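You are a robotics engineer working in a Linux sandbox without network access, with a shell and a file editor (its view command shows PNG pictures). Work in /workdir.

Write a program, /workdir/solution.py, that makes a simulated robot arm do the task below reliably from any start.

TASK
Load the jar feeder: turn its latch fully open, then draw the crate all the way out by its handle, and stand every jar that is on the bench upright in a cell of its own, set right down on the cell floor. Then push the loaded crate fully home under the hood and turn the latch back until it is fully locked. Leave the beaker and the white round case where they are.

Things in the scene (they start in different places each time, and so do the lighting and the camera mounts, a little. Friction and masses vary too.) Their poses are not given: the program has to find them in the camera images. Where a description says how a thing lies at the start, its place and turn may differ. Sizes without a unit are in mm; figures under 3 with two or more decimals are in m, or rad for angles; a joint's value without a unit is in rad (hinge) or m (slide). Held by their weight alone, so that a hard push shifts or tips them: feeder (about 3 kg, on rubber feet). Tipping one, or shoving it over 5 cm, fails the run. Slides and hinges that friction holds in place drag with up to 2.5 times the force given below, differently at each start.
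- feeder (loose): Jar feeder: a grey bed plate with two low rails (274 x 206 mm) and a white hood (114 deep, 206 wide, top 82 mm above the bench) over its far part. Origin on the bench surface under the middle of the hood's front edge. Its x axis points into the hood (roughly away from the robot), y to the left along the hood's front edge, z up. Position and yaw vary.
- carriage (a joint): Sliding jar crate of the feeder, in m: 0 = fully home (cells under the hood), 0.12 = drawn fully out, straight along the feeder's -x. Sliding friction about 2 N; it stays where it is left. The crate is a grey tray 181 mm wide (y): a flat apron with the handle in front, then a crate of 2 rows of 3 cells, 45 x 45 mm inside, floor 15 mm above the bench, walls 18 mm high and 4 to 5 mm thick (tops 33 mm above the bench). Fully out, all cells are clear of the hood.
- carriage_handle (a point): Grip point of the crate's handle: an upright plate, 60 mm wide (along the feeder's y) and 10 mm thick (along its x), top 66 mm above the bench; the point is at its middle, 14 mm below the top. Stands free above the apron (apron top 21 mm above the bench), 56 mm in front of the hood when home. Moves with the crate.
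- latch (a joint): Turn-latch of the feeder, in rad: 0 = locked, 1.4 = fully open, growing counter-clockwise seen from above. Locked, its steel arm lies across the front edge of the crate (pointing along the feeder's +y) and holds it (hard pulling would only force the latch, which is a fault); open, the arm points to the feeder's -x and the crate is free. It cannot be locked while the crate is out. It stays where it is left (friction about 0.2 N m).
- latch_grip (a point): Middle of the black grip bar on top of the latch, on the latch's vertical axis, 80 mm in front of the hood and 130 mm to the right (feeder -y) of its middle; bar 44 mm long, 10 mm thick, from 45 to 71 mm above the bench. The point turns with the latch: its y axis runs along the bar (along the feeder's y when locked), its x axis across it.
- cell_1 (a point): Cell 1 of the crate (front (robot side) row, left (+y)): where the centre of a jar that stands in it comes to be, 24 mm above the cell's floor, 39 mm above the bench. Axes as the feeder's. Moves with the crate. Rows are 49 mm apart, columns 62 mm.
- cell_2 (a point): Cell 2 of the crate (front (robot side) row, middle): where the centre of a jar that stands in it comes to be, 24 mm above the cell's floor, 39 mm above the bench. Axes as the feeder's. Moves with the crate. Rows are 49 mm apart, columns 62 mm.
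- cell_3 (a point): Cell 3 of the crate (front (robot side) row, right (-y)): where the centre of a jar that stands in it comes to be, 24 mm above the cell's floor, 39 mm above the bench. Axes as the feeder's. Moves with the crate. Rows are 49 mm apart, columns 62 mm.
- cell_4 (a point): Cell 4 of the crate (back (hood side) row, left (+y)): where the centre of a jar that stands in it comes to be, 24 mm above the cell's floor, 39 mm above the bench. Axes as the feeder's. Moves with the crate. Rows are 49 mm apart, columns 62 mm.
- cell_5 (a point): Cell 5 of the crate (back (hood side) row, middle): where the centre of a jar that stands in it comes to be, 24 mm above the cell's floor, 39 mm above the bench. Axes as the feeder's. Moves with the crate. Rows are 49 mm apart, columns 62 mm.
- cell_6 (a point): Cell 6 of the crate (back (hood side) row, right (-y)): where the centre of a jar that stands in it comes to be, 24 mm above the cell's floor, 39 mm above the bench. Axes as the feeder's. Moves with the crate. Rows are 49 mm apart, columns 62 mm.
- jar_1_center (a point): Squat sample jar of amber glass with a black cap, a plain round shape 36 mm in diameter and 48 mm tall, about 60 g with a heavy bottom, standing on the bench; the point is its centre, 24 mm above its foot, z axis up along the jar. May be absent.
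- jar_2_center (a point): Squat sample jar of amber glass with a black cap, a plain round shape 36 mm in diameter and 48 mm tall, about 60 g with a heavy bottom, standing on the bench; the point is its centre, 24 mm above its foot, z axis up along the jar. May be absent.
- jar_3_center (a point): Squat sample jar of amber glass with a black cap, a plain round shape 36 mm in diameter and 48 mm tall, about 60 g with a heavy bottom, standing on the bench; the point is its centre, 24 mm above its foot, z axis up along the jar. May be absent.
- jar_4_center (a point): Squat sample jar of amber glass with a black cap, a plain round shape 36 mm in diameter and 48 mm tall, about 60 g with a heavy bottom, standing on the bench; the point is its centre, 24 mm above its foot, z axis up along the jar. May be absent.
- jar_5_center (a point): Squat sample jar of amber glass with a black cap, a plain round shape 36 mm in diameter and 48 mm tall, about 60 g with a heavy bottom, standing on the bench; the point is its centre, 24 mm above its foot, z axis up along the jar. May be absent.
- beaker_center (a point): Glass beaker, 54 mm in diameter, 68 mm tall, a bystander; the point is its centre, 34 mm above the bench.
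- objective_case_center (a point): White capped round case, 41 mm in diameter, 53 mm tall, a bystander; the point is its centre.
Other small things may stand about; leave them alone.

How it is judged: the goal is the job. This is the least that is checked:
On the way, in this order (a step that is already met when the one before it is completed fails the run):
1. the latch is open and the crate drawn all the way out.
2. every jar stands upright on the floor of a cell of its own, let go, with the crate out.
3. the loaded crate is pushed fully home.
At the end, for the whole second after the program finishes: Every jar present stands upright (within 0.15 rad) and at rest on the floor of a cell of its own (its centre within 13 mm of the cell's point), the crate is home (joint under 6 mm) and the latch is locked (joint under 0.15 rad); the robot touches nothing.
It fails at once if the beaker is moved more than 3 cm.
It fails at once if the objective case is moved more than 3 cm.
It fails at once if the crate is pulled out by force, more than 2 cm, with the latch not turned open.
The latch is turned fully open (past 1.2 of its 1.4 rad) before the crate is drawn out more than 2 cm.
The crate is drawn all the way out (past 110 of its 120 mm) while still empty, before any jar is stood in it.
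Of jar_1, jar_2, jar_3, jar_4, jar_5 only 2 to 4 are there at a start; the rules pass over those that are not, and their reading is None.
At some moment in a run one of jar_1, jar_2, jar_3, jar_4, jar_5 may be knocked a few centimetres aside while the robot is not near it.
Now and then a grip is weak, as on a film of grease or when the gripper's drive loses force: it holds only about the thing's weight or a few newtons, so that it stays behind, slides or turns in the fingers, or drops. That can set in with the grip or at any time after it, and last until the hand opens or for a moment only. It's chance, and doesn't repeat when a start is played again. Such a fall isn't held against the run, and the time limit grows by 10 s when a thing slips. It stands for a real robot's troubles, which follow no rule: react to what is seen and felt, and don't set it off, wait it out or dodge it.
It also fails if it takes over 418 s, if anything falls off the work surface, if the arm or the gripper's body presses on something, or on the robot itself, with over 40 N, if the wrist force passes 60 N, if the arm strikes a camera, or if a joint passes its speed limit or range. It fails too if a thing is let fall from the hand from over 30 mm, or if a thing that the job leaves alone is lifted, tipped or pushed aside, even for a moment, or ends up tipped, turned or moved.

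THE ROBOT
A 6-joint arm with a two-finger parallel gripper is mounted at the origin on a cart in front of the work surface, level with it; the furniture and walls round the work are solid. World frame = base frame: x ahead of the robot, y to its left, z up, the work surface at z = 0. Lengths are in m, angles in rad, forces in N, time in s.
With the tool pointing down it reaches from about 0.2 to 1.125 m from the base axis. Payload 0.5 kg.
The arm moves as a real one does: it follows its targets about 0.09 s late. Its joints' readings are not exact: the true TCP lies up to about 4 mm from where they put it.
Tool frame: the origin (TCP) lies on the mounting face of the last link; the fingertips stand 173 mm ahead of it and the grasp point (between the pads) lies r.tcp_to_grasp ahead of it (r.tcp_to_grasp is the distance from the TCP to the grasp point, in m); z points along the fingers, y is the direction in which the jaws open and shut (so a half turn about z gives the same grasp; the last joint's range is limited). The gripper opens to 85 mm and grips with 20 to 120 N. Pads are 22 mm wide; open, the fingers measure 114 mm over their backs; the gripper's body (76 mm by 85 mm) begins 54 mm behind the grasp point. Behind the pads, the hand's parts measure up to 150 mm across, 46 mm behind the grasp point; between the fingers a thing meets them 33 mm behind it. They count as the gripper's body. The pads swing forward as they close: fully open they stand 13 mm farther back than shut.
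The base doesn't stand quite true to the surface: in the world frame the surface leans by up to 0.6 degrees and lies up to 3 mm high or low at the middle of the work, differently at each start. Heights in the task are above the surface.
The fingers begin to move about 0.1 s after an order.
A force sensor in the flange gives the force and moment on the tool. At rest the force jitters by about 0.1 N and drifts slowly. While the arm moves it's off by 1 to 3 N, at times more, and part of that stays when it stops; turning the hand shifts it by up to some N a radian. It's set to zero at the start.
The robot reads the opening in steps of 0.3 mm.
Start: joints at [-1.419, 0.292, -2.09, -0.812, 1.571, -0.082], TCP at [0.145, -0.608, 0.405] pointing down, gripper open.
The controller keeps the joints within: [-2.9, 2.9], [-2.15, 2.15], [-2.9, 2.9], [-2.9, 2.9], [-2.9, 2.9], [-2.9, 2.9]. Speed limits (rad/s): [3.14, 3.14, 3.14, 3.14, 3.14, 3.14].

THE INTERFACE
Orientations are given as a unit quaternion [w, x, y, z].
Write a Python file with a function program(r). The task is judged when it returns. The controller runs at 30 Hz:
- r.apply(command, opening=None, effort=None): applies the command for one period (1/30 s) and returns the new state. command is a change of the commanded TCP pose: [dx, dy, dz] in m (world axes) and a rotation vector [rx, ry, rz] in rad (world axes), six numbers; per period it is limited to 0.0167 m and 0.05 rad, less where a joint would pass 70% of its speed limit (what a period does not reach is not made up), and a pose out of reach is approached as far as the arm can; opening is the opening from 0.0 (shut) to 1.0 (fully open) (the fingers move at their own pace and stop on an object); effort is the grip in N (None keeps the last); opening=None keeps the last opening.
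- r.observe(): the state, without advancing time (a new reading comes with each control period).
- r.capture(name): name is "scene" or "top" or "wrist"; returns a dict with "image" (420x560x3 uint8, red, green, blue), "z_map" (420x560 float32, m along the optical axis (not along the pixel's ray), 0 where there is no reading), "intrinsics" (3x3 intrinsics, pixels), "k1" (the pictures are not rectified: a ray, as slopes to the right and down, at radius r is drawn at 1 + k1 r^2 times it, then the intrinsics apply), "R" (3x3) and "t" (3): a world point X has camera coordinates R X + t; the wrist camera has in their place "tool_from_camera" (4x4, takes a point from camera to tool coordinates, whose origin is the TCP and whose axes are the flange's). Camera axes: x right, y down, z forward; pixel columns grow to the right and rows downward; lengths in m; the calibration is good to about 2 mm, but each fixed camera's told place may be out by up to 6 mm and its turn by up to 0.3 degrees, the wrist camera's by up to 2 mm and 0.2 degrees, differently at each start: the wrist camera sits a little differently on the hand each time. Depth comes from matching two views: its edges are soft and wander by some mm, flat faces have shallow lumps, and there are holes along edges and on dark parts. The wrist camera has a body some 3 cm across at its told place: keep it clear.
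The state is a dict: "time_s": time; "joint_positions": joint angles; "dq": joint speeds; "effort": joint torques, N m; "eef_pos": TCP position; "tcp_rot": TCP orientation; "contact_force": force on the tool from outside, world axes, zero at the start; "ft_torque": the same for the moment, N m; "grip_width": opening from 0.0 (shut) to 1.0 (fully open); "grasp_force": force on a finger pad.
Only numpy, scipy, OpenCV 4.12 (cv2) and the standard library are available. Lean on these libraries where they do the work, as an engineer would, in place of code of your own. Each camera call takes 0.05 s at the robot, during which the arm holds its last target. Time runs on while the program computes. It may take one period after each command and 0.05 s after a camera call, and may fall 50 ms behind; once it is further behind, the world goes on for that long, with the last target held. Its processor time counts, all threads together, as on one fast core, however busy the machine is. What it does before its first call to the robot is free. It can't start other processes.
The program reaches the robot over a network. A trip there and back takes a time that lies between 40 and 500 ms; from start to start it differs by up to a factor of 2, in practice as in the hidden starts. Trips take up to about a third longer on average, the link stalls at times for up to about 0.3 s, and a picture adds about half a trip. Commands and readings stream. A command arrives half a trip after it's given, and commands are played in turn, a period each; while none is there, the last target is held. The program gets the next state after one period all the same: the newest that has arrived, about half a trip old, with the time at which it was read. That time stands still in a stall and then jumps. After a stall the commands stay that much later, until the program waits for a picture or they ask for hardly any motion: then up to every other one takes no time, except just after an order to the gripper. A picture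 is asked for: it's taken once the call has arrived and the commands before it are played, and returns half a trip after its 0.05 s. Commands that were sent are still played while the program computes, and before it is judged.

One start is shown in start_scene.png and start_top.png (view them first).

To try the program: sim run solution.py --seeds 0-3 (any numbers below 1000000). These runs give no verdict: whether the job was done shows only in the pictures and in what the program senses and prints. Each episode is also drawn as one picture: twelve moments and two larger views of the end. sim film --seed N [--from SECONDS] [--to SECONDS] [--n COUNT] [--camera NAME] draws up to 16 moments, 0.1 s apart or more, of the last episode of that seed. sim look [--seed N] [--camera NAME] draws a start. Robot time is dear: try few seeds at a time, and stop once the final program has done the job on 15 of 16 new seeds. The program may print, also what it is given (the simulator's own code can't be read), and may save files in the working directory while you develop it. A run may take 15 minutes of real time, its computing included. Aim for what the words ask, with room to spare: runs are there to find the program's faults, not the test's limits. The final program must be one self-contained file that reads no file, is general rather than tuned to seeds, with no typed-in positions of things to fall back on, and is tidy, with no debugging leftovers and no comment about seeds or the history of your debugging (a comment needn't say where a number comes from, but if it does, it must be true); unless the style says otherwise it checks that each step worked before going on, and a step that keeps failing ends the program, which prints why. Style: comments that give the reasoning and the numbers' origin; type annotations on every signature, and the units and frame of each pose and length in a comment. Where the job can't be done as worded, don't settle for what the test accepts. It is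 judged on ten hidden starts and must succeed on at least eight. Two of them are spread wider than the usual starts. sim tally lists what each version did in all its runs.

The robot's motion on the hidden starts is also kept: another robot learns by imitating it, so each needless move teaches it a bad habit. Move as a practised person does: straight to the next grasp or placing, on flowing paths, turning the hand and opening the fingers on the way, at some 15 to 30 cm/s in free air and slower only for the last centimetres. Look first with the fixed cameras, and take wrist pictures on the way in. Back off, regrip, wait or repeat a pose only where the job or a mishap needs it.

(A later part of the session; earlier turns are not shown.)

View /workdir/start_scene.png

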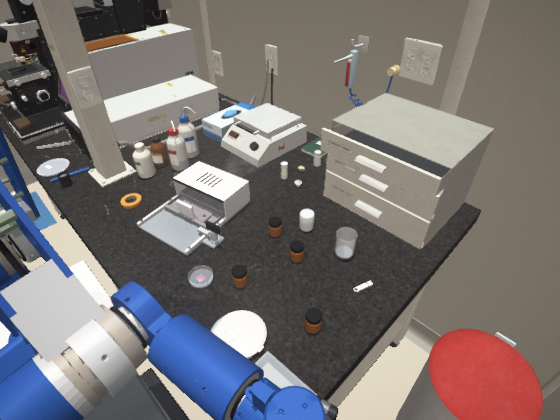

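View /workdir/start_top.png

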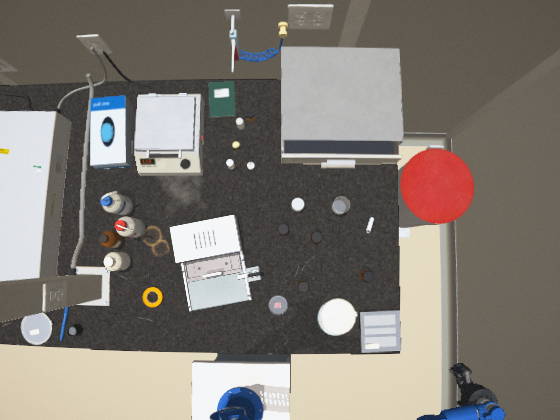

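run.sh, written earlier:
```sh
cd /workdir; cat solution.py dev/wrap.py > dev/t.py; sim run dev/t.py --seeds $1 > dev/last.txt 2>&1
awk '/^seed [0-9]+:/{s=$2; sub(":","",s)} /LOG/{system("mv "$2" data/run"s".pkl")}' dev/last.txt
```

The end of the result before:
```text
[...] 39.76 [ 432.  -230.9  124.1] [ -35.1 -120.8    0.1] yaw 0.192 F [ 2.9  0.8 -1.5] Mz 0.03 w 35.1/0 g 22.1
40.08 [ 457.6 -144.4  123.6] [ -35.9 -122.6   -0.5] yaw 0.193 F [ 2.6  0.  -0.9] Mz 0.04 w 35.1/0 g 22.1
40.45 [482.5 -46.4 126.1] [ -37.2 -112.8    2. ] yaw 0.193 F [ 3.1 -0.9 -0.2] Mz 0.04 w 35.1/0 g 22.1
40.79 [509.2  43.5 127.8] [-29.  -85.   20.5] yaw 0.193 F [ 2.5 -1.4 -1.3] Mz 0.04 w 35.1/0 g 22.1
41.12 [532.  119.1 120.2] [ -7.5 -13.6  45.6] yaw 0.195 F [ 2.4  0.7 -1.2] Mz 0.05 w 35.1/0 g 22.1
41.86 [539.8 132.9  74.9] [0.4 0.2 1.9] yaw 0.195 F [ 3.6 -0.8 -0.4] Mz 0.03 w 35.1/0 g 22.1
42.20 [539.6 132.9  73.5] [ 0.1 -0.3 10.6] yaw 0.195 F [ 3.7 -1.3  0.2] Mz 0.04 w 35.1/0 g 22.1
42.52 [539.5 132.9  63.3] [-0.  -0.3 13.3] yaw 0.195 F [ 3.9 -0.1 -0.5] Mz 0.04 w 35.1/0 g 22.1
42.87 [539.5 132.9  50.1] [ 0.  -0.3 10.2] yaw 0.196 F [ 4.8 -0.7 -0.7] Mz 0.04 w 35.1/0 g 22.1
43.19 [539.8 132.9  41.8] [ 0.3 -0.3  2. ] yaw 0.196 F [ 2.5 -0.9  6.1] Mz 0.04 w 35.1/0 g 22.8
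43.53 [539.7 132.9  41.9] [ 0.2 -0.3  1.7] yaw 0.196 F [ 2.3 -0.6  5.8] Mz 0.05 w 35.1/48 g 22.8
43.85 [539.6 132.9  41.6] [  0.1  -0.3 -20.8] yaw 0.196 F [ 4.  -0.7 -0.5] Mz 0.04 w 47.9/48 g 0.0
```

```bash
cd /workdir && md5sum solution.py && sim run solution.py --seeds 100-103 2>&1 | tee dev/final1.txt
```

```text
a10b6455823d19260ee7b40df7270983  solution.py
seed 100: stopped at 19.02 s: the force at the wrist passed 60 N (19.02 s, 0.3 s of it while the program computed)
  peaks (forces smoothed over 0.04 s; joint_speed as a share of its limit): {'wrist_N': 60.46, 'joint_speed': 0.47}
  printed:
    3 jars to load
seed 101: ran (65.53 s, 0.33 s of it while the program computed)
  peaks (forces smoothed over 0.04 s; joint_speed as a share of its limit): {'wrist_N': 16.77, 'joint_speed': 0.49}
  printed:
    4 jars to load
    done: the jars are loaded, the crate is home and the latch is locked
seed 102: ran (56.28 s, 0.17 s of it while the program computed)
  peaks (forces smoothed over 0.04 s; joint_speed as a share of its limit): {'wrist_N': 16.93, 'joint_speed': 0.49}
  printed:
    3 jars to load
    done: the jars are loaded, the crate is home and the latch is locked
seed 103: ran (45.24 s, 0.12 s of it while the program computed)
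  peaks (forces smoothed over 0.04 s; joint_speed as a share of its limit): {'wrist_N': 21.38, 'joint_speed': 0.5}
  printed:
    2 jars to load
    done: the jars are loaded, the crate is home and the latch is locked
seed 100 drawn, picture: /workdir/pics/film_41_100.png
seed 101 drawn, picture: /workdir/pics/film_41_101.png
seed 102 drawn, picture: /workdir/pics/film_41_102.png
seed 103 drawn, picture: /workdir/pics/film_41_103.png
4 run
```

```bash
cd /workdir && sim film --seed 100 --from 17.3 --to 19.02 --n 12 --camera wrist; sim film --seed 100 --from 15 --to 19.02 --n 8 --camera scene
```

View /workdir/pics/film_41_100.png

```text
picture: /workdir/pics/part_1_100.png
picture: /workdir/pics/part_2_100.png
```

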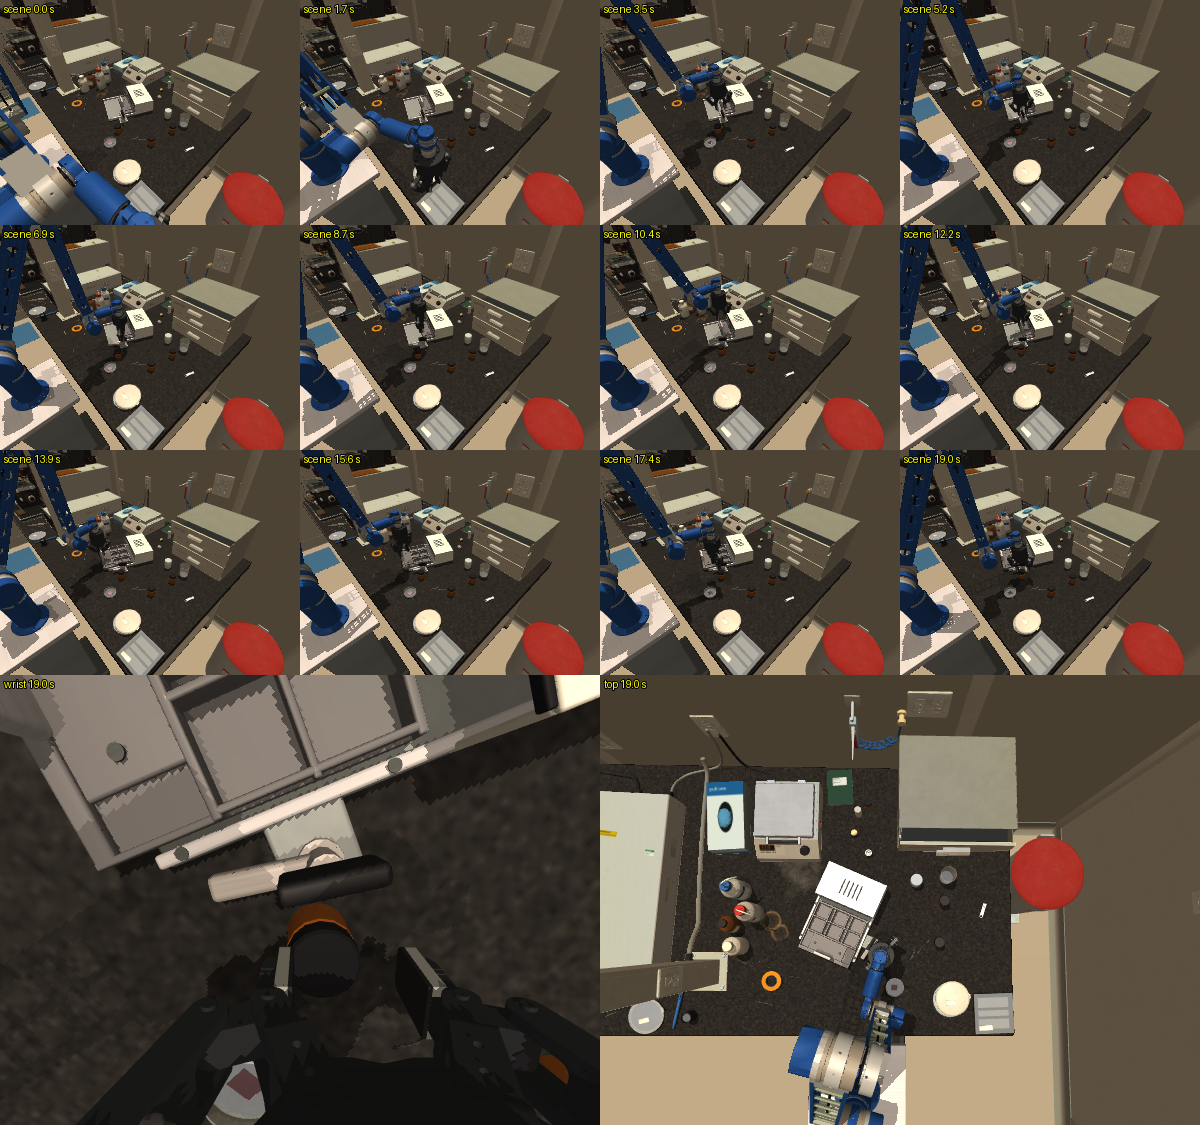

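View /workdir/pics/part_1_100.png

View /workdir/pics/part_2_100.png

```bash
cd /workdir && cat dev/wrap.py dev/show.py
```

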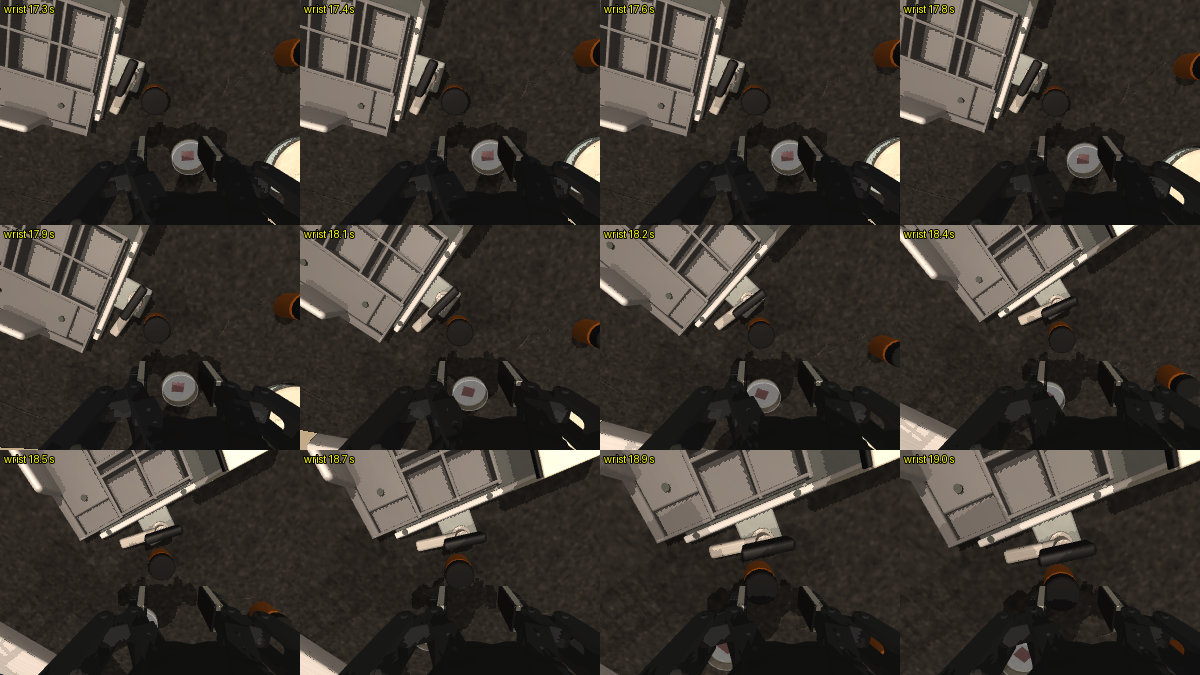

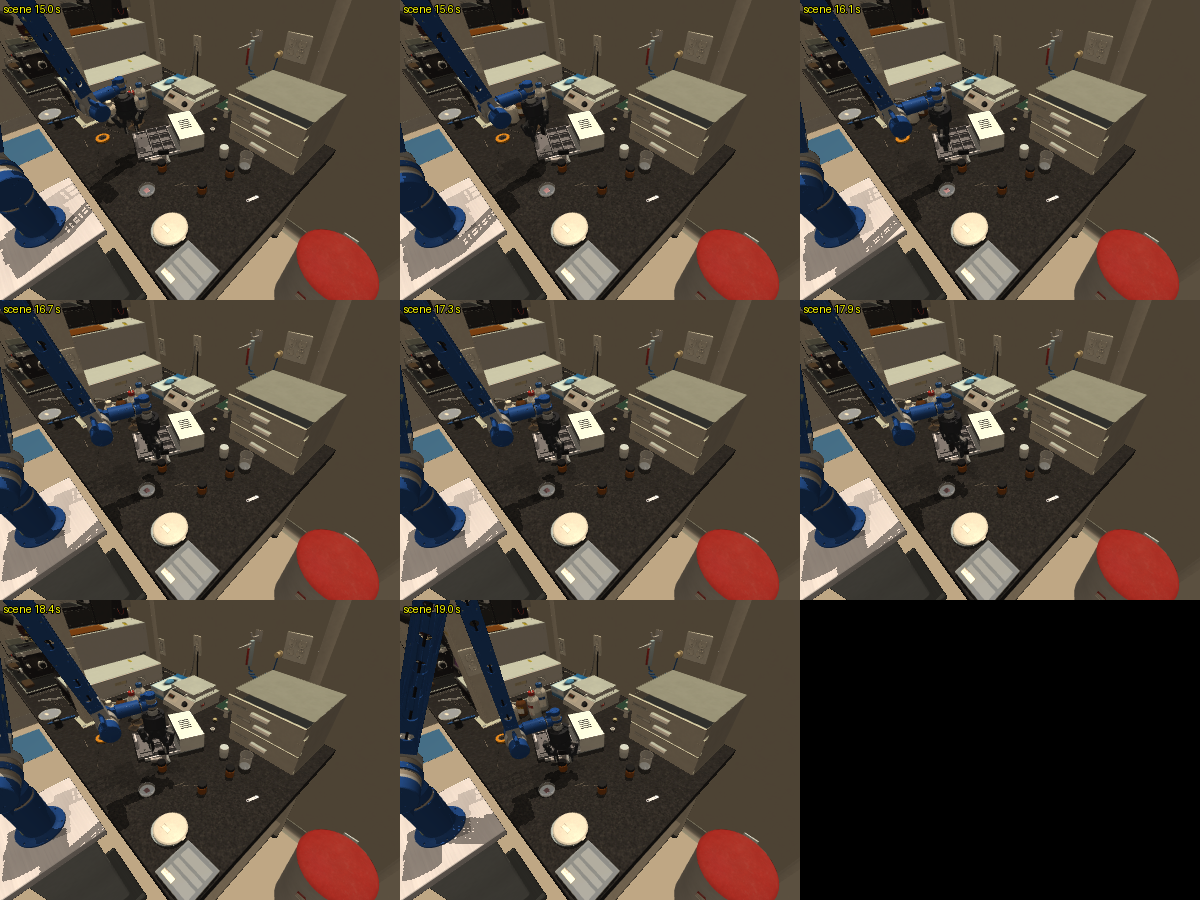

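```text

import pickle as _pk, traceback as _tb
class _Rec:
    def __init__(s, r): s.r=r; s.log=[]; s.pics=[]; s.tcp_to_grasp=r.tcp_to_grasp; s.cmd=np.zeros(6); s.op=1.0
    def apply(s,c,opening=None,effort=None):
        st=s.r.apply(c,opening,effort); s.cmd=s.cmd+c
        if opening is not None: s.op=opening
        s.log.append((st,s.cmd,s.op)); return st
    def observe(s): return s.r.observe()
    def capture(s,n):
        c=s.r.capture(n); s.pics.append((n,c,s.r.observe(),len(s.log))); return c
_program=program
def program(r):
    rec=_Rec(r)
    try: _program(rec)
    except Exception: print(_tb.format_exc())
    f='data/r_%d.pkl'%int(abs(rec.pics[0][1]['t'][0])*1e6)
    _pk.dump(dict(log=rec.log,pics=rec.pics),open(f,'wb')); print('LOG',f)
import sys; from u import *
from scipy.spatial.transform import Rotation as Ro
d=pickle.load(open(sys.argv[1],'rb')); A=[]
sel=[int(a) for a in sys.argv[2:]] or range(len(d['pics']))
for k in sel:
    n,c,s,i=d['pics'][k]
    if n=='wrist':
        T=np.eye(4); T[:3,:3]=Ro.from_quat(s['tcp_rot'],scalar_first=True).as_matrix(); T[:3,3]=s['eef_pos']; T=np.linalg.inv(T@c['tool_from_camera'])
        P,ok=cloud(c,T[:3,:3],T[:3,3])
    else: P,ok=cloud(c)
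    im=np.ascontiguousarray(c['image'][...,::-1]); cv2.putText(im,'%d t=%.1f'%(k,s['time_s']),(5,20),0,.6,(0,255,0),2)
    A.append(np.vstack([im,col(P[...,2],ok,-.01,.13)]))
w=3 if len(A)<=6 else 4
while len(A)%w: A.append(A[0]*0)
cv2.imwrite('pics/w.png',np.vstack([np.hstack(A[i:i+w]) for i in range(0,len(A),w)]))
```

```bash
cd /workdir && python3 - <<'EOF'
s=open('dev/wrap.py').read()
if 'DUMPEARLY' not in s:
    s=s.replace("        s.log.append((st,s.cmd,s.op)); return st","""        s.log.append((st,s.cmd,s.op))
        if np.linalg.norm(st['contact_force'])>30 or st['time_s']>globals().get('DUMPEARLY',1e9):
            f='data/r_%d.pkl'%int(abs(s.pics[0][1]['t'][0])*1e6)
            if not getattr(s,'d',0): s.d=1; _pk.dump(dict(log=s.log,pics=s.pics),open(f,'wb')); print('LOG',f)
            if st['time_s']>globals().get('DUMPEARLY',1e9): raise Failure('early')
        return st""")
    open('dev/wrap.py','w').write(s)
EOF
(cat solution.py; echo "DUMPEARLY=18.7"; cat dev/wrap.py) > dev/t.py; sim run dev/t.py --seeds 100 | tee dev/last.txt; f=$(grep -m1 LOG dev/last.txt | awk '{print $2}'); cp $f data/run100.pkl; python3 dev/tr.py data/run100.pkl 16.5 20 2
```

```text
seed 100: stopped at 19.01 s: the force at the wrist passed 60 N (19.01 s, 0.25 s of it while the program computed)
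  peaks (forces smoothed over 0.04 s; joint_speed as a share of its limit): {'wrist_N': 60.95, 'joint_speed': 0.47}
  printed:
    3 jars to load
    LOG data/r_148137.pkl
    stopped: early
    LOG data/r_148137.pkl
seed 100 drawn, picture: /workdir/pics/film_42_100.png
1 run
16.52 [423.6 -73.8 108.8] [ 0.5 10.9  0.8] yaw -0.179 F [ 1.5  2.2 -0.4] Mz 0.00 w 47.9/48 g 0.0
17.23 [422.4 -84.8 109.6] [-0.7 -0.1  1.6] yaw -0.111 F [ 1.8  2.4 -0.3] Mz -0.00 w 47.9/48 g 0.0
17.34 [422.7 -85.  109.8] [-0.8 -0.5  1.8] yaw -0.112 F [1.7 2.4 0.2] Mz 0.00 w 47.9/48 g 0.0
17.41 [422.8 -85.1 109.8] [-1.8 -0.9  1.8] yaw -0.112 F [1.7 2.3 0.3] Mz 0.00 w 47.9/48 g 0.0
17.48 [422.9 -85.1 109.9] [-3.5 -1.5  1.9] yaw -0.112 F [ 1.8  2.2 -0. ] Mz 0.00 w 47.9/48 g 0.0
17.55 [422.9 -85.2 109.9] [-5.8 -2.3  1.9] yaw -0.111 F [1.9 2.3 0.3] Mz -0.01 w 47.9/48 g 0.0
17.59 [423.  -85.2 109.9] [-8.3 -3.2  1.9] yaw -0.109 F [1.7 2.5 0.1] Mz 0.00 w 47.9/48 g 0.0
17.66 [423.3 -85.3 110.1] [-10.6  -4.1   2.1] yaw -0.098 F [1.9 1.9 0.4] Mz 0.00 w 47.9/48 g 0.0
17.72 [423.7 -85.4 110.3] [-12.7  -5.1   2.3] yaw -0.083 F [1.7 2.  1. ] Mz -0.01 w 47.9/48 g 0.0
17.79 [424.9 -85.8 111. ] [-14.1  -6.3   2.9] yaw -0.041 F [1.5 3.5 1.3] Mz 0.00 w 47.9/48 g 0.0
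17.86 [426.7 -86.  111.8] [-14.8  -7.4   3.8] yaw 0.018 F [1.2 2.1 0.9] Mz -0.00 w 47.9/48 g 0.0
17.93 [429.  -85.9 112.1] [-15.1  -8.    4.1] yaw 0.076 F [1.8 2.9 0.2] Mz -0.01 w 47.9/48 g 0.0
17.98 [430.  -85.7 112.1] [-16.6  -8.7   4.1] yaw 0.112 F [0.2 2.7 1.1] Mz -0.01 w 47.9/48 g 0.0
18.02 [430.8 -85.4 112.1] [-18.1  -9.2   5. ] yaw 0.143 F [1.  3.5 0.6] Mz -0.00 w 47.9/48 g 0.0
18.08 [433.1 -84.8 112.1] [-17.7  -9.1   8.2] yaw 0.215 F [1.4 4.4 0.4] Mz -0.00 w 47.9/48 g 0.0
18.20 [437.6 -83.4 112.1] [-14.2  -8.1  15.1] yaw 0.350 F [0.8 3.1 0.3] Mz 0.00 w 47.9/48 g 0.0
18.27 [440.2 -82.6 112.1] [-12.1  -7.5  24.9] yaw 0.428 F [ 0.1  2.2 -0.2] Mz 0.00 w 47.9/48 g 0.0
18.30 [441.4 -82.2 112.1] [-10.9  -7.1  36.3] yaw 0.467 F [1.1 1.6 0.2] Mz 0.00 w 47.9/48 g 0.0
18.37 [444.  -81.4 112.1] [-8.3 -6.3 48. ] yaw 0.545 F [ 0.7  2.6 -0.1] Mz 0.00 w 47.9/48 g 0.0
18.48 [448.  -80.2 111.3] [-4.3 -5.  58.6] yaw 0.664 F [ 0.4  3.5 -0.3] Mz 0.01 w 47.9/48 g 0.0
18.55 [450.1 -79.5 107.6] [-2.3 -4.3 65.2] yaw 0.725 F [1.  3.5 0.9] Mz 0.02 w 47.9/48 g 0.0
18.60 [451.2 -79.2 103.5] [-1.1 -4.1 69. ] yaw 0.752 F [0.4 3.7 1.9] Mz 0.01 w 47.9/48 g 0.0
18.67 [453.2 -79.4  95.6] [ 0.9 -4.2 66.2] yaw 0.771 F [1.3 3.3 2. ] Mz 0.02 w 47.9/48 g 0.0
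```

```bash
cd /workdir && cat > dev/a100.py <<'EOF'
import sys,pickle,numpy as np
sys.path.insert(0,'.')
import solution as S
from scipy.spatial.transform import Rotation as Ro
np.set_printoptions(suppress=True,linewidth=200,precision=4)
d=pickle.load(open('data/run100.pkl','rb'))
for s,c,op in d['log'][::3]:
    if s['time_s']>16.4:
        R=Ro.from_quat(s['tcp_rot'],scalar_first=True)
        print('%.2f'%s['time_s'],s['joint_positions'],((s['eef_pos']+R.apply([0,0,.173]))*1e3).round(1),R.apply([0,0,1])[:2])
class Rep:
    def __init__(s): s.i=0; s.k=0; s.st=d['log'][0][0]
    def observe(s): return s.st
    def apply(s,c,o=None,e=None):
        if s.i>=len(d['log']): raise S.Failure('end')
        s.st=d['log'][s.i][0]; s.i+=1; return s.st
    def capture(s,n):
        m,c,st,i=d['pics'][s.k]; s.k+=1; s.st=st; s.i=i; return c
pg=S.Job.plan_grasp
def f(self,jar,yaw,o):
    r=pg(self,jar,yaw,o); print('plan',jar.centre,yaw,r); return r
S.Job.plan_grasp=f
S.program(Rep())
EOF
python3 dev/a100.py; cd dev; python3 -c "print()"; cd ..; python3 dev/show.py data/run100.pkl 0 1 2 3 2>&1 | tail -1
```

```text
16.49 [-0.2855  0.3328 -2.5928 -1.3516  1.57   -0.0832] [423.4 -71.2 108.8] [-0.0034  0.0001]
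17.23 [-0.3169  0.3328 -2.5911 -1.3539  1.5709 -0.2055] [422.6 -84.8 109.6] [ 0.0007 -0.0001]
17.38 [-0.3173  0.3328 -2.5903 -1.3541  1.5709 -0.2056] [423.1 -85.2 109.8] [ 0.0017 -0.0004]
17.48 [-0.3174  0.3328 -2.5901 -1.3542  1.5709 -0.2057] [423.2 -85.2 109.9] [ 0.002  -0.0005]
17.58 [-0.3174  0.3328 -2.5899 -1.3542  1.5709 -0.2078] [423.4 -85.3 109.9] [ 0.0022 -0.0006]
17.66 [-0.3174  0.3328 -2.5893 -1.3542  1.5709 -0.2195] [423.8 -85.4 110.1] [ 0.0028 -0.0008]
17.75 [-0.3174  0.3328 -2.5874 -1.3542  1.5709 -0.2499] [425.  -85.8 110.6] [ 0.0046 -0.0014]
17.86 [-0.3166  0.333  -2.5819 -1.354   1.5709 -0.3344] [428.4 -86.6 111.9] [ 0.0095 -0.003 ]
17.97 [-0.314   0.3346 -2.576  -1.3506  1.5709 -0.4123] [431.4 -86.3 112.1] [ 0.0103 -0.0032]
18.02 [-0.3123  0.3355 -2.5736 -1.3487  1.5709 -0.4557] [432.6 -86.  112.1] [ 0.01   -0.0031]
18.18 [-0.3047  0.3395 -2.5622 -1.3415  1.5714 -0.6253] [438.4 -84.2 112.1] [ 0.0102 -0.0026]
18.27 [-0.3     0.342  -2.5553 -1.337   1.5715 -0.7278] [441.9 -83.1 112.1] [ 0.0103 -0.0024]
18.33 [-0.2966  0.3438 -2.5503 -1.3338  1.5716 -0.8026] [444.5 -82.2 112.1] [ 0.0103 -0.0023]
18.48 [-0.2897  0.3504 -2.5404 -1.3305  1.5718 -0.9533] [449.8 -80.5 111.3] [ 0.0104 -0.0021]
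18.58 [-0.286   0.3711 -2.5379 -1.3476  1.5719 -1.0305] [452.4 -79.6 105. ] [ 0.0093 -0.0016]
18.67 [-0.2848  0.4037 -2.5378 -1.3842  1.5719 -1.0562] [455.5 -79.9  95.6] [ 0.0132 -0.0027]
3 jars to load
plan [ 0.4226 -0.0853  0.0209] -0.4115558712772187 (array([ 0.4226, -0.0853,  0.0209, -0.1116,  0.    ]), 0.01627907611753544)
plan [ 0.4919 -0.2693  0.0209] -0.4115558712772187 (array([ 0.4919, -0.2693,  0.0209, -0.4116,  0.    ]), 0.09530917049510948)
plan [ 0.6359 -0.288   0.0198] -0.4115558712772187 (array([ 0.6359, -0.288 ,  0.0198, -0.4116,  0.    ]), 0.02292304213944713)
plan [ 0.4516 -0.0753  0.0256] -0.11155587127721872 (array([ 0.4516, -0.0753,  0.0256,  0.7884,  0.    ]), 0.006232671544489098)
stopped: end
```

```bash
cd /workdir && cat > dev/marg.py <<'EOF'
import sys,pickle,numpy as np,glob,os
from scipy.spatial.transform import Rotation as Ro
for f in sys.argv[1:]:
    d=pickle.load(open(f,'rb')); L=d['log']
    R=Ro.from_quat([s['tcp_rot'] for s,_,_ in L],scalar_first=True)
    tip=np.array([s['eef_pos'] for s,_,_ in L])+R.apply([0,0,.173]); op=np.array([o for _,_,o in L])*85
    out=[]
    for i in range(1,len(L)):
        if op[i]<20 and op[i-1]>=25:
            j=min(i+(14 if op[i]==0 else 8),len(L)-1); end=tip[j]
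            k=j
            while k>0 and tip[k,2]<end[2]+0.024: k-=1
            y=R[j].apply([0,1,0]); v=(tip[k-1,2]-tip[k+1,2])/max(L[k+1][0]['time_s']-L[k-1][0]['time_s'],.01)
            out.append('%d:%+.1f'%(op[i-1],(tip[k]-end)@y*1e3))
    print(os.path.basename(f),' '.join(out))
EOF
python3 dev/marg.py $(ls -t data/run*.pkl | head -16)
```

```text
run100.pkl 29:-0.9 29:-0.5
run4.pkl 29:+0.3 29:-5.9 48:+1.9 40:+301.3 48:+2.3 48:+1.8 48:+2.2 29:-1.4 29:+1.1
run11.pkl 29:+0.7 29:-3.2 48:+1.5 48:+1.3 40:+3.8 48:+0.2 48:-0.8 29:-0.9 29:+0.4
run10.pkl 29:-4.4 29:-3.2 48:+1.8 48:+1.9 40:+167.1 48:+0.7 29:-0.7 29:-0.5
run5.pkl 29:-3.7 29:-3.3 48:+1.0 48:+1.8 40:+175.4 48:-1.4 29:-1.0 29:-0.8
run3.pkl 29:-3.9 29:-3.3 29:-4.0 29:-2.1 48:+2.9 40:+192.9 48:+2.3 48:+1.2 48:-0.1 29:-1.0 29:-3.8 29:+0.7
run1.pkl 29:-2.0 29:-4.9 48:+1.9 40:+162.0 48:+1.7 48:-0.3 48:+3.6 29:-1.0 29:+1.0
run0.pkl 29:-6.3 29:-4.6 48:+1.5 40:+279.0 48:+1.2 48:+1.8 48:+2.9 29:-1.2 29:+0.2
run2.pkl 29:-2.6 29:-1.0 48:+0.9 40:+288.2 48:+0.6 48:+2.0 29:-0.9 29:+0.3
run8.pkl 29:-4.5 29:-4.0 48:+1.2 40:+98.7 48:+0.4 48:+0.9 48:+2.3 40:+160.9 48:+0.8 29:-0.8 29:+0.0
run7.pkl 29:-5.8 29:-5.4 48:+2.5 48:+1.4 48:+1.4 48:+1.4 48:+2.4 29:-2.2 29:+0.4
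run6.pkl 29:-6.0 29:-1.3 48:+0.3 48:+0.1 48:+0.7 48:+1.0 29:+0.2 29:-0.9
run9.pkl 29:-4.4 29:-1.6 48:+3.0 48:+1.1 48:+3.4 29:-3.1 29:+2.8
run13.pkl 29:-3.5 29:-3.0 48:+2.3 48:+1.2 48:+0.6 48:+1.1 29:-1.3 29:+0.8
run14.pkl 29:-1.9 29:-2.5 48:+4.0 48:+1.5 48:+0.6 48:+1.6 29:-0.4 29:+0.3
```

```bash
cd /workdir && python3 - <<'EOF'
import sys; sys.path.insert(0,'dev')
from ed import Ed
e=Ed()
e.between("    def reach(self, goal","    def arrive(",'''    def reach(self, goal: Array, width: float, gap: float) -> None:
        """Sink to a hand pose, with the pads `gap` (m) apart round a thing `width` (m) thick.

        The hand was measured to trail a sideways move by 4 mm and to swing out by as much when it
        sinks fast. So the less room the pads have, the slower they go in, and the smaller is the
        correction that may be made while sinking."""
        room, tight_to_ample = (gap - width) / 2, (0.006, 0.012)
        self.step(self.pose, gap)
        if (apart(goal, self.pose) > np.interp(room, tight_to_ample, (0.005, 0.035))
                or np.linalg.norm((goal - self.pose)[3:]) > 0.2):
            self.move([(at_z(goal, self.pose[2]), NEAR)], 0.4)
            self.wait(1.0, lambda: apart(self.measured(), self.pose) < 0.002)
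        # The fingertips pass the thing's top 21 to 24 mm before the goal.
        self.move([(at_z(goal, self.pose[2] - 0.02), NEAR), (at_z(goal, goal[2] + 0.035), NEAR),
                   (at_z(goal, goal[2] + 0.008), np.interp(room, tight_to_ample, (SLOW, 0.10))),
                   (goal, SLOW)], 0.4)

''')
e.rep('''PLATE_GAP = 0.030  # pads 10 mm clear of a plate, and the knuckles clear of the hood
JAR_GAP = 0.048  # pads 6 mm clear of a jar, and the fingers' backs clear of the next column
''','''PLATE_GAP = 0.034  # pads 12 mm clear of a plate, and the knuckles clear of the hood
WIDE_GAP = 0.060  # pads 12 mm clear of a jar that stands free
JAR_GAP = 0.048  # pads 6 mm clear of a jar, and in a cell the fingers' backs clear of the next column
''')
e.rep('''        self.arm.reach(grasp)
        if self.arm.close(LATCH_GRIP''','''        self.arm.reach(grasp, PLATE_THICKNESS, PLATE_GAP)
        if self.arm.close(LATCH_GRIP''')
e.rep('''                             handle[2] - np.pi / 2, 0.0])
''','''                             handle[2] - np.pi / 2, 0.0], PLATE_THICKNESS, PLATE_GAP)
''')
e.rep('''        self.arm.reach(grasp)
        if self.arm.close(LIGHT_GRIP, 2''','''        # Open so that the fingers have as much room inside as outside.
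        self.arm.reach(grasp, 2 * JAR_RADIUS, np.clip(JAR_GAP + room - 0.006, JAR_GAP, WIDE_GAP))
        if self.arm.close(LIGHT_GRIP, 2''')
e.rep("self.hover(expected, yaw, JAR_GAP, max(","self.hover(expected, yaw, WIDE_GAP, max(")
e.save()
EOF
bash dev/run.sh 100; cat dev/last.txt;  python3 dev/marg.py data/run100.pkl; python3 dev/tr.py data/run100.pkl 16.5 23 4
```

```text
seed 100: ran (61.66 s, 0.38 s of it while the program computed)
  peaks (forces smoothed over 0.04 s; joint_speed as a share of its limit): {'wrist_N': 22.76, 'joint_speed': 0.57}
  printed:
    3 jars to load
    LOG data/r_148137.pkl
    done: the jars are loaded, the crate is home and the latch is locked
    LOG data/r_148137.pkl
seed 100 drawn, picture: /workdir/pics/film_43_100.png
1 run
run100.pkl 34:+0.1 34:-0.9 56:-0.5 59:+0.5 59:-0.1 34:+0.7 34:-0.7
16.60 [427.  -51.3 108.8] [ 3.8 33.   0.8] yaw -0.385 F [3.2 2.4 1.4] Mz -0.00 w 59.9/60 g 0.0
16.68 [425.7 -61.3 108.8] [ 2.5 23.5  0.8] yaw -0.293 F [ 1.   1.1 -0.2] Mz -0.01 w 59.9/60 g 0.0
17.57 [422.7 -85.  109.6] [-0.4 -0.2  1.7] yaw -0.111 F [1.6 2.1 0.2] Mz -0.01 w 59.9/57 g 0.0
17.68 [422.9 -85.2 109.8] [ 0.1 -0.7  1.8] yaw -0.111 F [1.6 2.1 0.1] Mz -0.00 w 59.9/57 g 0.0
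17.81 [423.  -85.3 109.8] [ 2.6 -1.9  2. ] yaw -0.111 F [1.8 2.1 0.1] Mz -0.00 w 59.9/57 g 0.0
17.95 [423.1 -85.3 109.9] [ 6.5 -1.8  2.6] yaw -0.111 F [1.5 2.  0.3] Mz -0.01 w 56.9/57 g 0.0
18.03 [423.2 -85.3 110.2] [9.8 1.  4.2] yaw -0.107 F [1.6 3.1 0.5] Mz -0.00 w 56.9/57 g 0.0
18.22 [424.  -85.2 113.1] [12.6  6.4  8.8] yaw -0.025 F [1.6 1.7 0.1] Mz -0.01 w 56.9/57 g 0.0
18.32 [421.5 -84.7 112.7] [10.2 14.1 10.7] yaw 0.070 F [ 0.9  0.8 -0.3] Mz -0.00 w 56.9/57 g 0.0
18.50 [416.6 -87.6 110.6] [ 4.4 16.3 10.1] yaw 0.265 F [ 0.5  2.  -0.1] Mz 0.01 w 56.9/57 g 0.0
18.62 [414.8 -92.1 108.9] [ 2.4 12.7  8.6] yaw 0.390 F [0.5 2.9 1.5] Mz 0.01 w 56.9/57 g 0.0
18.76 [414.  -99.4 106.2] [1.6 5.4 6. ] yaw 0.534 F [0.2 2.8 1.3] Mz 0.01 w 56.9/57 g 0.0
18.89 [ 413.3 -104.4  103.9] [0.8 0.4 3.7] yaw 0.617 F [0.8 2.5 1.2] Mz 0.01 w 56.9/57 g 0.0
19.02 [ 413.1 -105.5  103.4] [ 0.6 -0.7  3.1] yaw 0.637 F [1.1 3.1 0.7] Mz 0.02 w 56.9/57 g 0.0
19.15 [ 413.1 -105.5  102.9] [ 0.7 -0.7  2.6] yaw 0.640 F [0.8 3.1 1. ] Mz 0.02 w 56.9/57 g 0.0
19.29 [ 413.2 -105.5  102.4] [ 0.7 -0.8  2.1] yaw 0.640 F [1.  3.  0.8] Mz 0.01 w 56.9/57 g 0.0
19.42 [ 413.2 -105.5  102.1] [ 0.7 -0.8  1.9] yaw 0.639 F [1.2 3.3 0.6] Mz 0.01 w 56.9/57 g 0.0
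19.55 [ 413.2 -105.5  102. ] [ 0.8 -0.8  1.7] yaw 0.639 F [1.2 3.4 0.8] Mz 0.01 w 56.9/57 g 0.0
19.67 [ 413.2 -105.5  102. ] [ 0.8 -0.8  2. ] yaw 0.639 F [0.9 3.5 1.1] Mz 0.02 w 56.9/57 g 0.0
19.79 [ 413.2 -105.5  101.8] [ 0.8 -0.8  7.7] yaw 0.639 F [1.2 3.3 1.2] Mz 0.02 w 56.9/57 g 0.0
19.94 [ 413.1 -105.5  101.7] [ 0.6 -0.7 25. ] yaw 0.639 F [1.5 3.1 1.4] Mz 0.01 w 56.9/57 g 0.0
20.05 [ 412.6 -105.3  101.2] [ 0.2 -0.5 44.8] yaw 0.638 F [1.3 3.8 1.8] Mz 0.01 w 56.9/57 g 0.0
20.23 [ 412.5 -105.3   92.2] [ 0.1 -0.5 50.3] yaw 0.639 F [1.4 3.3 1.3] Mz 0.02 w 56.9/57 g 0.0
20.32 [ 412.6 -105.3   80.1] [ 0.2 -0.5 48.9] yaw 0.639 F [0.7 2.6 1.8] Mz 0.02 w 56.9/57 g 0.0
20.49 [ 412.5 -105.3   53.3] [ 0.1 -0.5 30.6] yaw 0.638 F [1.  3.2 0.5] Mz 0.01 w 56.9/57 g 0.0
20.61 [ 412.2 -105.2   40.9] [-0.2 -0.4 23. ] yaw 0.637 F [1.3 3.2 0. ] Mz 0.02 w 56.9/57 g 0.0
20.76 [ 411.5 -104.8   29.3] [-1.  -0.1 13. ] yaw 0.637 F [1.  3.6 0.4] Mz -0.00 w 56.9/57 g 0.0
20.89 [ 410.7 -104.5   21.8] [-1.7  0.2  5.6] yaw 0.637 F [0.8 4.  1.2] Mz 0.02 w 56.9/0 g 0.0
21.02 [ 411.  -104.6   18.1] [-1.4  0.1  1.9] yaw 0.637 F [1.2 3.7 0.8] Mz 0.02 w 56.9/0 g 0.0
21.10 [ 411.5 -104.9   17.3] [-0.9 -0.1  1.1] yaw 0.638 F [0.9 2.9 0.6] Mz 0.02 w 56.9/0 g 0.0
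21.27 [ 412.1 -105.1   17.3] [-0.3 -0.3  1.1] yaw 0.638 F [1.  3.3 0.8] Mz 0.02 w 48.5/0 g 0.0
21.42 [ 412.3 -105.1   17.5] [-0.2 -0.4  1.3] yaw 0.638 F [0.6 3.1 0.7] Mz 0.01 w 35.1/0 g 22.8
21.54 [ 412.3 -105.1   17.5] [-0.2 -0.4 -0.3] yaw 0.638 F [0.9 3.4 1.2] Mz 0.01 w 35.1/0 g 22.9
21.62 [ 412.3 -105.1   17.5] [-0.2 -0.4 -8.3] yaw 0.638 F [0.9 3.4 1.2] Mz 0.02 w 35.1/0 g 22.9
21.81 [ 412.6 -105.3   17.5] [  0.1  -0.5 -25.4] yaw 0.639 F [1.2 3.6 0.1] Mz 0.02 w 35.1/0 g 22.8
21.92 [ 412.6 -105.3   17.5] [  0.2  -0.5 -47.7] yaw 0.639 F [1.4 3.6 2.2] Mz -0.01 w 35.1/0 g 22.9
22.10 [ 413.6 -105.7   26.1] [  0.8  -2.2 -61.3] yaw 0.637 F [1.1 3.2 0.1] Mz 0.02 w 35.1/0 g 22.8
22.21 [ 414.6 -106.1   39.8] [ -0.7 -12.4 -64.6] yaw 0.638 F [ 1.4  3.7 -0.4] Mz 0.02 w 35.1/0 g 22.8
22.34 [ 414.8 -106.2   61.8] [ -7.2 -37.5 -50.7] yaw 0.638 F [0.5 2.8 0.3] Mz 0.02 w 35.1/0 g 22.8
22.48 [ 413.5 -105.3   84.4] [-19.1 -72.9 -29.6] yaw 0.630 F [ 1.7  3.4 -0.2] Mz 0.02 w 35.1/0 g 22.8
22.62 [414.9 -94.8 104.2] [ -30.1 -101.5   -9.9] yaw 0.577 F [1.3 3.6 1.2] Mz 0.00 w 35.1/0 g 22.8
22.75 [421.2 -72.  111.6] [ -37.4 -118.3   -2.4] yaw 0.480 F [ 1.1  1.9 -0.1] Mz 0.01 w 35.1/0 g 22.8
22.90 [433.  -31.7 116.9] [ -40.5 -117.5    2.9] yaw 0.321 F [-0.3  3.2  0.6] Mz 0.00 w 35.1/0 g 22.8
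mv: cannot stat 'data/r_148137.pkl': No such file or directory
```

View /workdir/pics/film_43_100.png

```bash
cd /workdir && python3 dev/pk.py 100; sed -i 's/^pg=S.Job.plan_grasp/pg=S.Job.plan_grasp/' dev/a100.py; python3 - <<'EOF'
import pickle,numpy as np
d=pickle.load(open('/workdir/data/run100.pkl','rb'))
F=np.array([s['contact_force'] for s,_,_ in d['log']]); t=np.array([s['time_s'] for s,_,_ in d['log']])
n=np.linalg.norm(F,axis=1)
for i in np.flatnonzero(n>14): print('%.2f'%t[i],F[i].round(1),end='; ')
EOF
```

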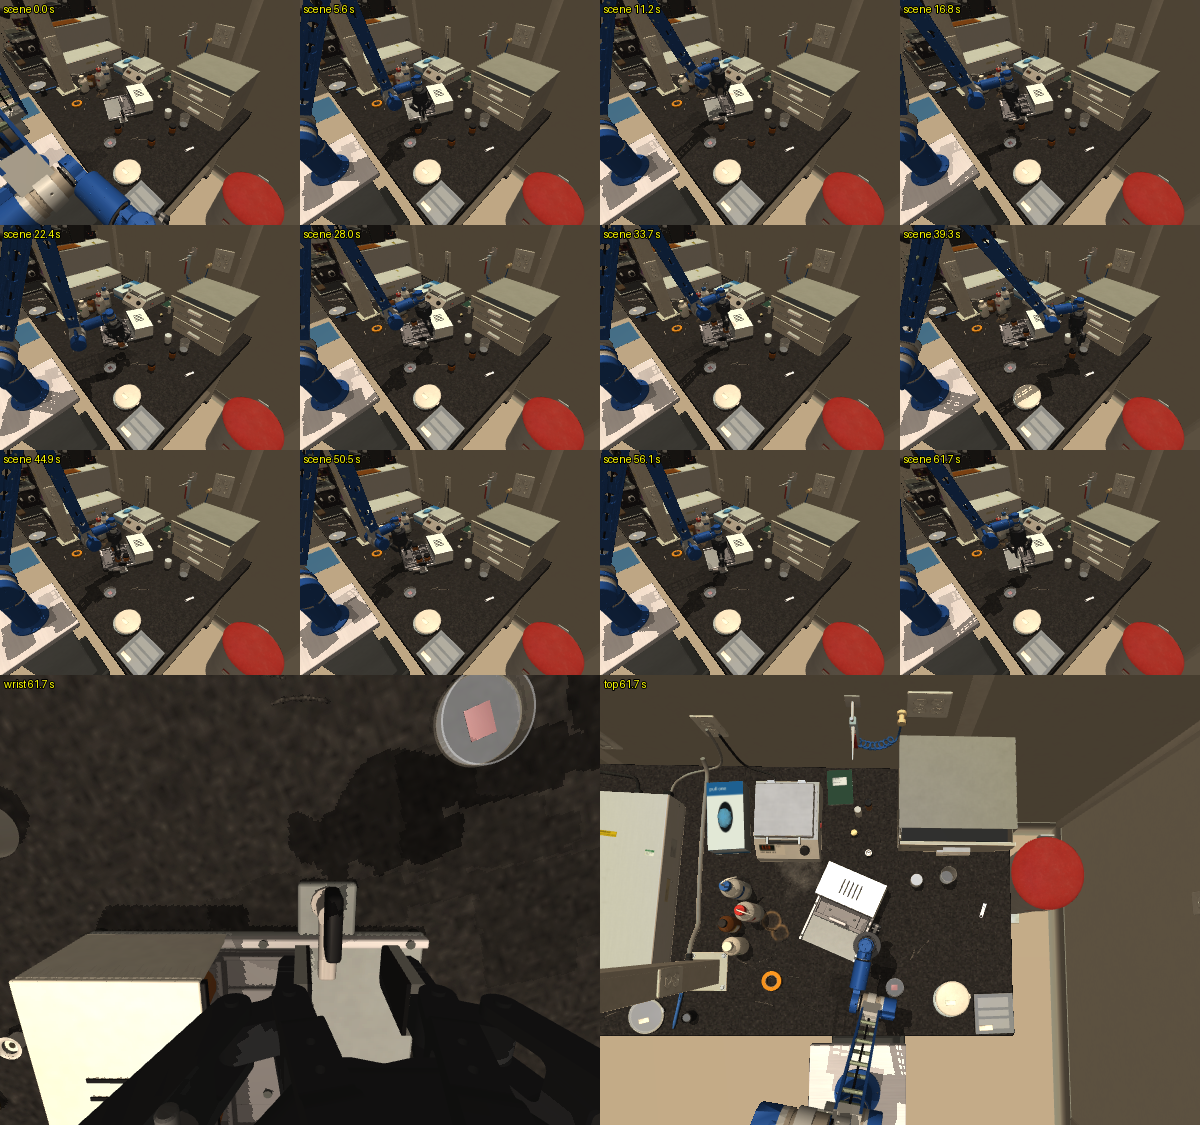

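```text
100 3 35 19 3 4 3 4 4 16 22W 6
5.53 [-11.2   2.8  11. ]; 5.56 [-15.4   4.8  32. ]; 5.59 [-10.    2.9  19.8]; 5.62 [-10.1   2.9  18.9]; 5.66 [-10.    3.3  18.5]; 5.69 [-10.1   2.6  18.4]; 5.72 [-10.    3.1  18.6]; 5.76 [-10.    3.   18.5]; 5.79 [-9.9  2.9 18.7]; 5.83 [-10.1   3.1  18.6]; 5.86 [-10.3   2.7  18.7]; 5.89 [-10.2   3.2  18.8]; 5.92 [-10.    3.2  18.9]; 5.92 [-10.    3.2  18.9]; 5.94 [-9.8  2.7 18.7]; 5.97 [-10.    3.   18.7]; 6.01 [-10.    2.8  18.7]; 6.08 [-10.2   3.2  18.9]; 6.11 [-9.7  2.5 19.4]; 6.16 [-10.3   3.   19. ]; 6.19 [-10.    3.2  19.2]; 6.22 [-9.6  3.6 18.8]; 6.22 [-9.6  3.6 18.8]; 6.26 [-9.6  3.1 18.9]; 6.29 [-10.    3.   19.7]; 6.33 [-9.8  3.5 19.6]; 6.39 [-9.5  3.7 19.1]; 6.42 [-10.    3.2  19.5]; 6.42 [-10.    3.2  19.5]; 6.42 [-10.    3.2  19.5]; 6.45 [-9.2  3.2 18.6]; 6.48 [-9.6  3.1 19.6]; 6.52 [-10.7   2.5  19.4]; 6.58 [-9.1  1.8 19.7]; 6.62 [-10.    2.5  19.6]; 6.68 [-8.8  3.3 19.3]; 6.72 [-8.7  2.9 19.3]; 6.77 [-10.1   3.1  19.2]; 6.80 [-10.1   3.3  19.2]; 6.83 [-9.9  3.  19.6]; 6.86 [-8.9  3.9 20.3]; 6.89 [-10.5   3.5  20.2]; 6.92 [-9.6  3.9 19.6]; 6.97 [-9.1  2.8 20.4]; 7.00 [-9.   3.8 20.7]; 7.03 [-9.8  2.8 20.3]; 7.05 [-9.1  2.7 19.4]; 7.08 [-8.5  2.2 18.7]; 7.12 [-9.   3.6 19.2]; 7.15 [-9.3  2.9 20.4]; 7.18 [-9.3  2.8 20.4]; 7.22 [-9.2  3.4 20.3]; 7.26 [-9.5  2.5 19.9]; 7.29 [-9.3  2.7 20.5]; 7.33 [-9.5  3.  20.4]; 7.34 [-9.4  3.5 19.7]; 7.38 [-9.5  3.3 20.2]; 7.41 [-9.7  3.5 19.9]; 7.45 [-9.3  3.5 19.8]; 7.48 [-9.2  3.4 20. ]; 7.52 [-8.9  2.9 20. ]; 7.56 [-9.2  3.6 19.7]; 7.59 [-9.2  3.3 20. ]; 7.62 [-9.3  3.3 19.7]; 7.63 [-9.3  3.3 19.6]; 7.67 [-9.3  3.2 19.9]; 7.70 [-9.2  3.3 19.9]; 7.73 [-9.3  3.2 19.8]; 7.78 [-9.5  3.4 19.9]; 7.83 [-9.   3.7 20. ]; 7.87 [-9.3  3.3 20. ]; 12.06 [-15.2   5.   13.9]; 12.68 [ 2.1 -0.9 15.3]; 12.72 [ 2.1 -1.8 15.4]; 12.75 [ 2.3 -2.4 16.4]; 12.76 [ 1.9 -2.4 15.7]; 12.79 [ 1.6 -1.3 15.2]; 12.82 [ 1.  -1.6 15.9]; 12.86 [ 1.5 -1.  15.8]; 12.88 [ 1.5 -1.4 15.2]; 12.92 [ 0.6 -1.6 16.1]; 12.95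 [ 1.7 -1.9 16.5]; 13.03 [ 1.3 -1.6 16.3]; 13.06 [ 1.3 -2.3 17.2]; 13.09 [ 1.3 -2.8 16.9]; 13.12 [ 1.5 -2.  16.8]; 13.16 [ 1.4 -1.5 16.1]; 13.20 [ 0.3 -2.2 15.7]; 13.23 [ 0.3 -1.9 16.7]; 13.26 [ 0.8 -1.8 16.4]; 13.27 [ 1.3 -1.2 16.8]; 13.30 [ 1.2 -1.8 15.9]; 13.33 [ 1.1 -2.1 15. ]; 13.38 [ 0.2 -1.5 15.7]; 13.42 [ 1.1 -0.9 16.9]; 13.45 [ 1.9 -1.  16.4]; 13.49 [ 1.8 -1.6 17.1]; 13.53 [ 1.1 -1.8 16.7]; 13.56 [ 1.8 -1.4 16.8]; 13.58 [ 1.3 -1.6 16.8]; 13.62 [ 0.7 -1.8 16.7]; 13.65 [ 0.4 -1.3 17.2]; 13.67 [ 1.2 -1.7 17. ]; 13.69 [ 0.9 -2.2 17.5]; 13.72 [ 0.6 -2.  17.6]; 13.76 [ 0.8 -1.9 16.9]; 13.80 [ 1.9 -2.2 16.8]; 13.83 [ 1.6 -1.6 17.1]; 13.87 [ 1.2 -2.2 16.9]; 13.91 [ 0.7 -1.3 17. ]; 13.94 [ 0.7 -1.7 17. ]; 13.98 [ 0.2 -1.4 17.4]; 14.02 [ 0.6 -1.4 17.2]; 14.05 [ 1.2 -1.6 15.7]; 14.08 [ 1.2 -2.2 15.5]; 14.09 [ 1.3 -2.1 15.5]; 14.09 [ 1.3 -2.1 15.5]; 14.19 [ 1.3 -2.3 15.2]; 14.22 [ 1.5 -2.2 15.4]; 14.26 [ 1.5 -2.3 15.4]; 14.28 [ 1.2 -2.2 15.8]; 14.32 [ 1.3 -2.2 15.8]; 14.35 [ 1.5 -2.2 15.8]; 14.37 [ 1.6 -2.2 15.5]; 14.40 [ 1.7 -2.3 15.5]; 45.42 [-1.6  0.2 15.4]; 45.46 [-1.2 -0.  15.3]; 45.49 [-1.   0.7 15.4]; 45.53 [-0.5  1.1 14.3]; 45.57 [-1.   0.8 14.4]; 45.60 [-1.2  1.  14.3]; 45.62 [-0.9  1.  14. ]; 45.66 [-0.8  0.9 14.6]; 45.69 [-0.9  1.1 14.1]; 45.73 [-0.9  0.9 14. ]; 45.75 [-0.8  0.9 14.4]; 45.78 [-0.9  1.  14.1]; 45.82 [-0.8  0.8 14.1]; 45.85 [-0.8  1.  14.1]; 45.88 [-1.   1.1 14.3]; 45.92 [-1.   1.2 14.3]; 45.93 [-1.   0.8 14.1]; 45.97 [-1.   0.8 14.2]; 46.00 [-0.9  1.1 14.3]; 51.58 [-12.1   1.6   9.8]; 51.61 [-14.1   1.8  12.1]; 51.64 [-14.8   2.1  13.9]; 51.65 [-15.2   2.1  14.2]; 51.65 [-15.2   2.1  14.2]; 51.68 [-15.9   2.   15.5]; 51.72 [-16.    2.1  16. ]; 51.75 [-16.3   1.9  16.2]; 51.85 [-16.1   2.1  16.1]; 51.88 [-16.1   2.   16.5]; 51.91 [-16.3   2.1  16.4]; 51.94 [-16.2   2.1  16.3]; 51.98 [-16.3   2.   16.3]; 52.02 [-16.    2.2  16.4]; 52.05 [-16.3   2.1  16.4]; 52.08 [-16.1   1.9  16.3];
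```

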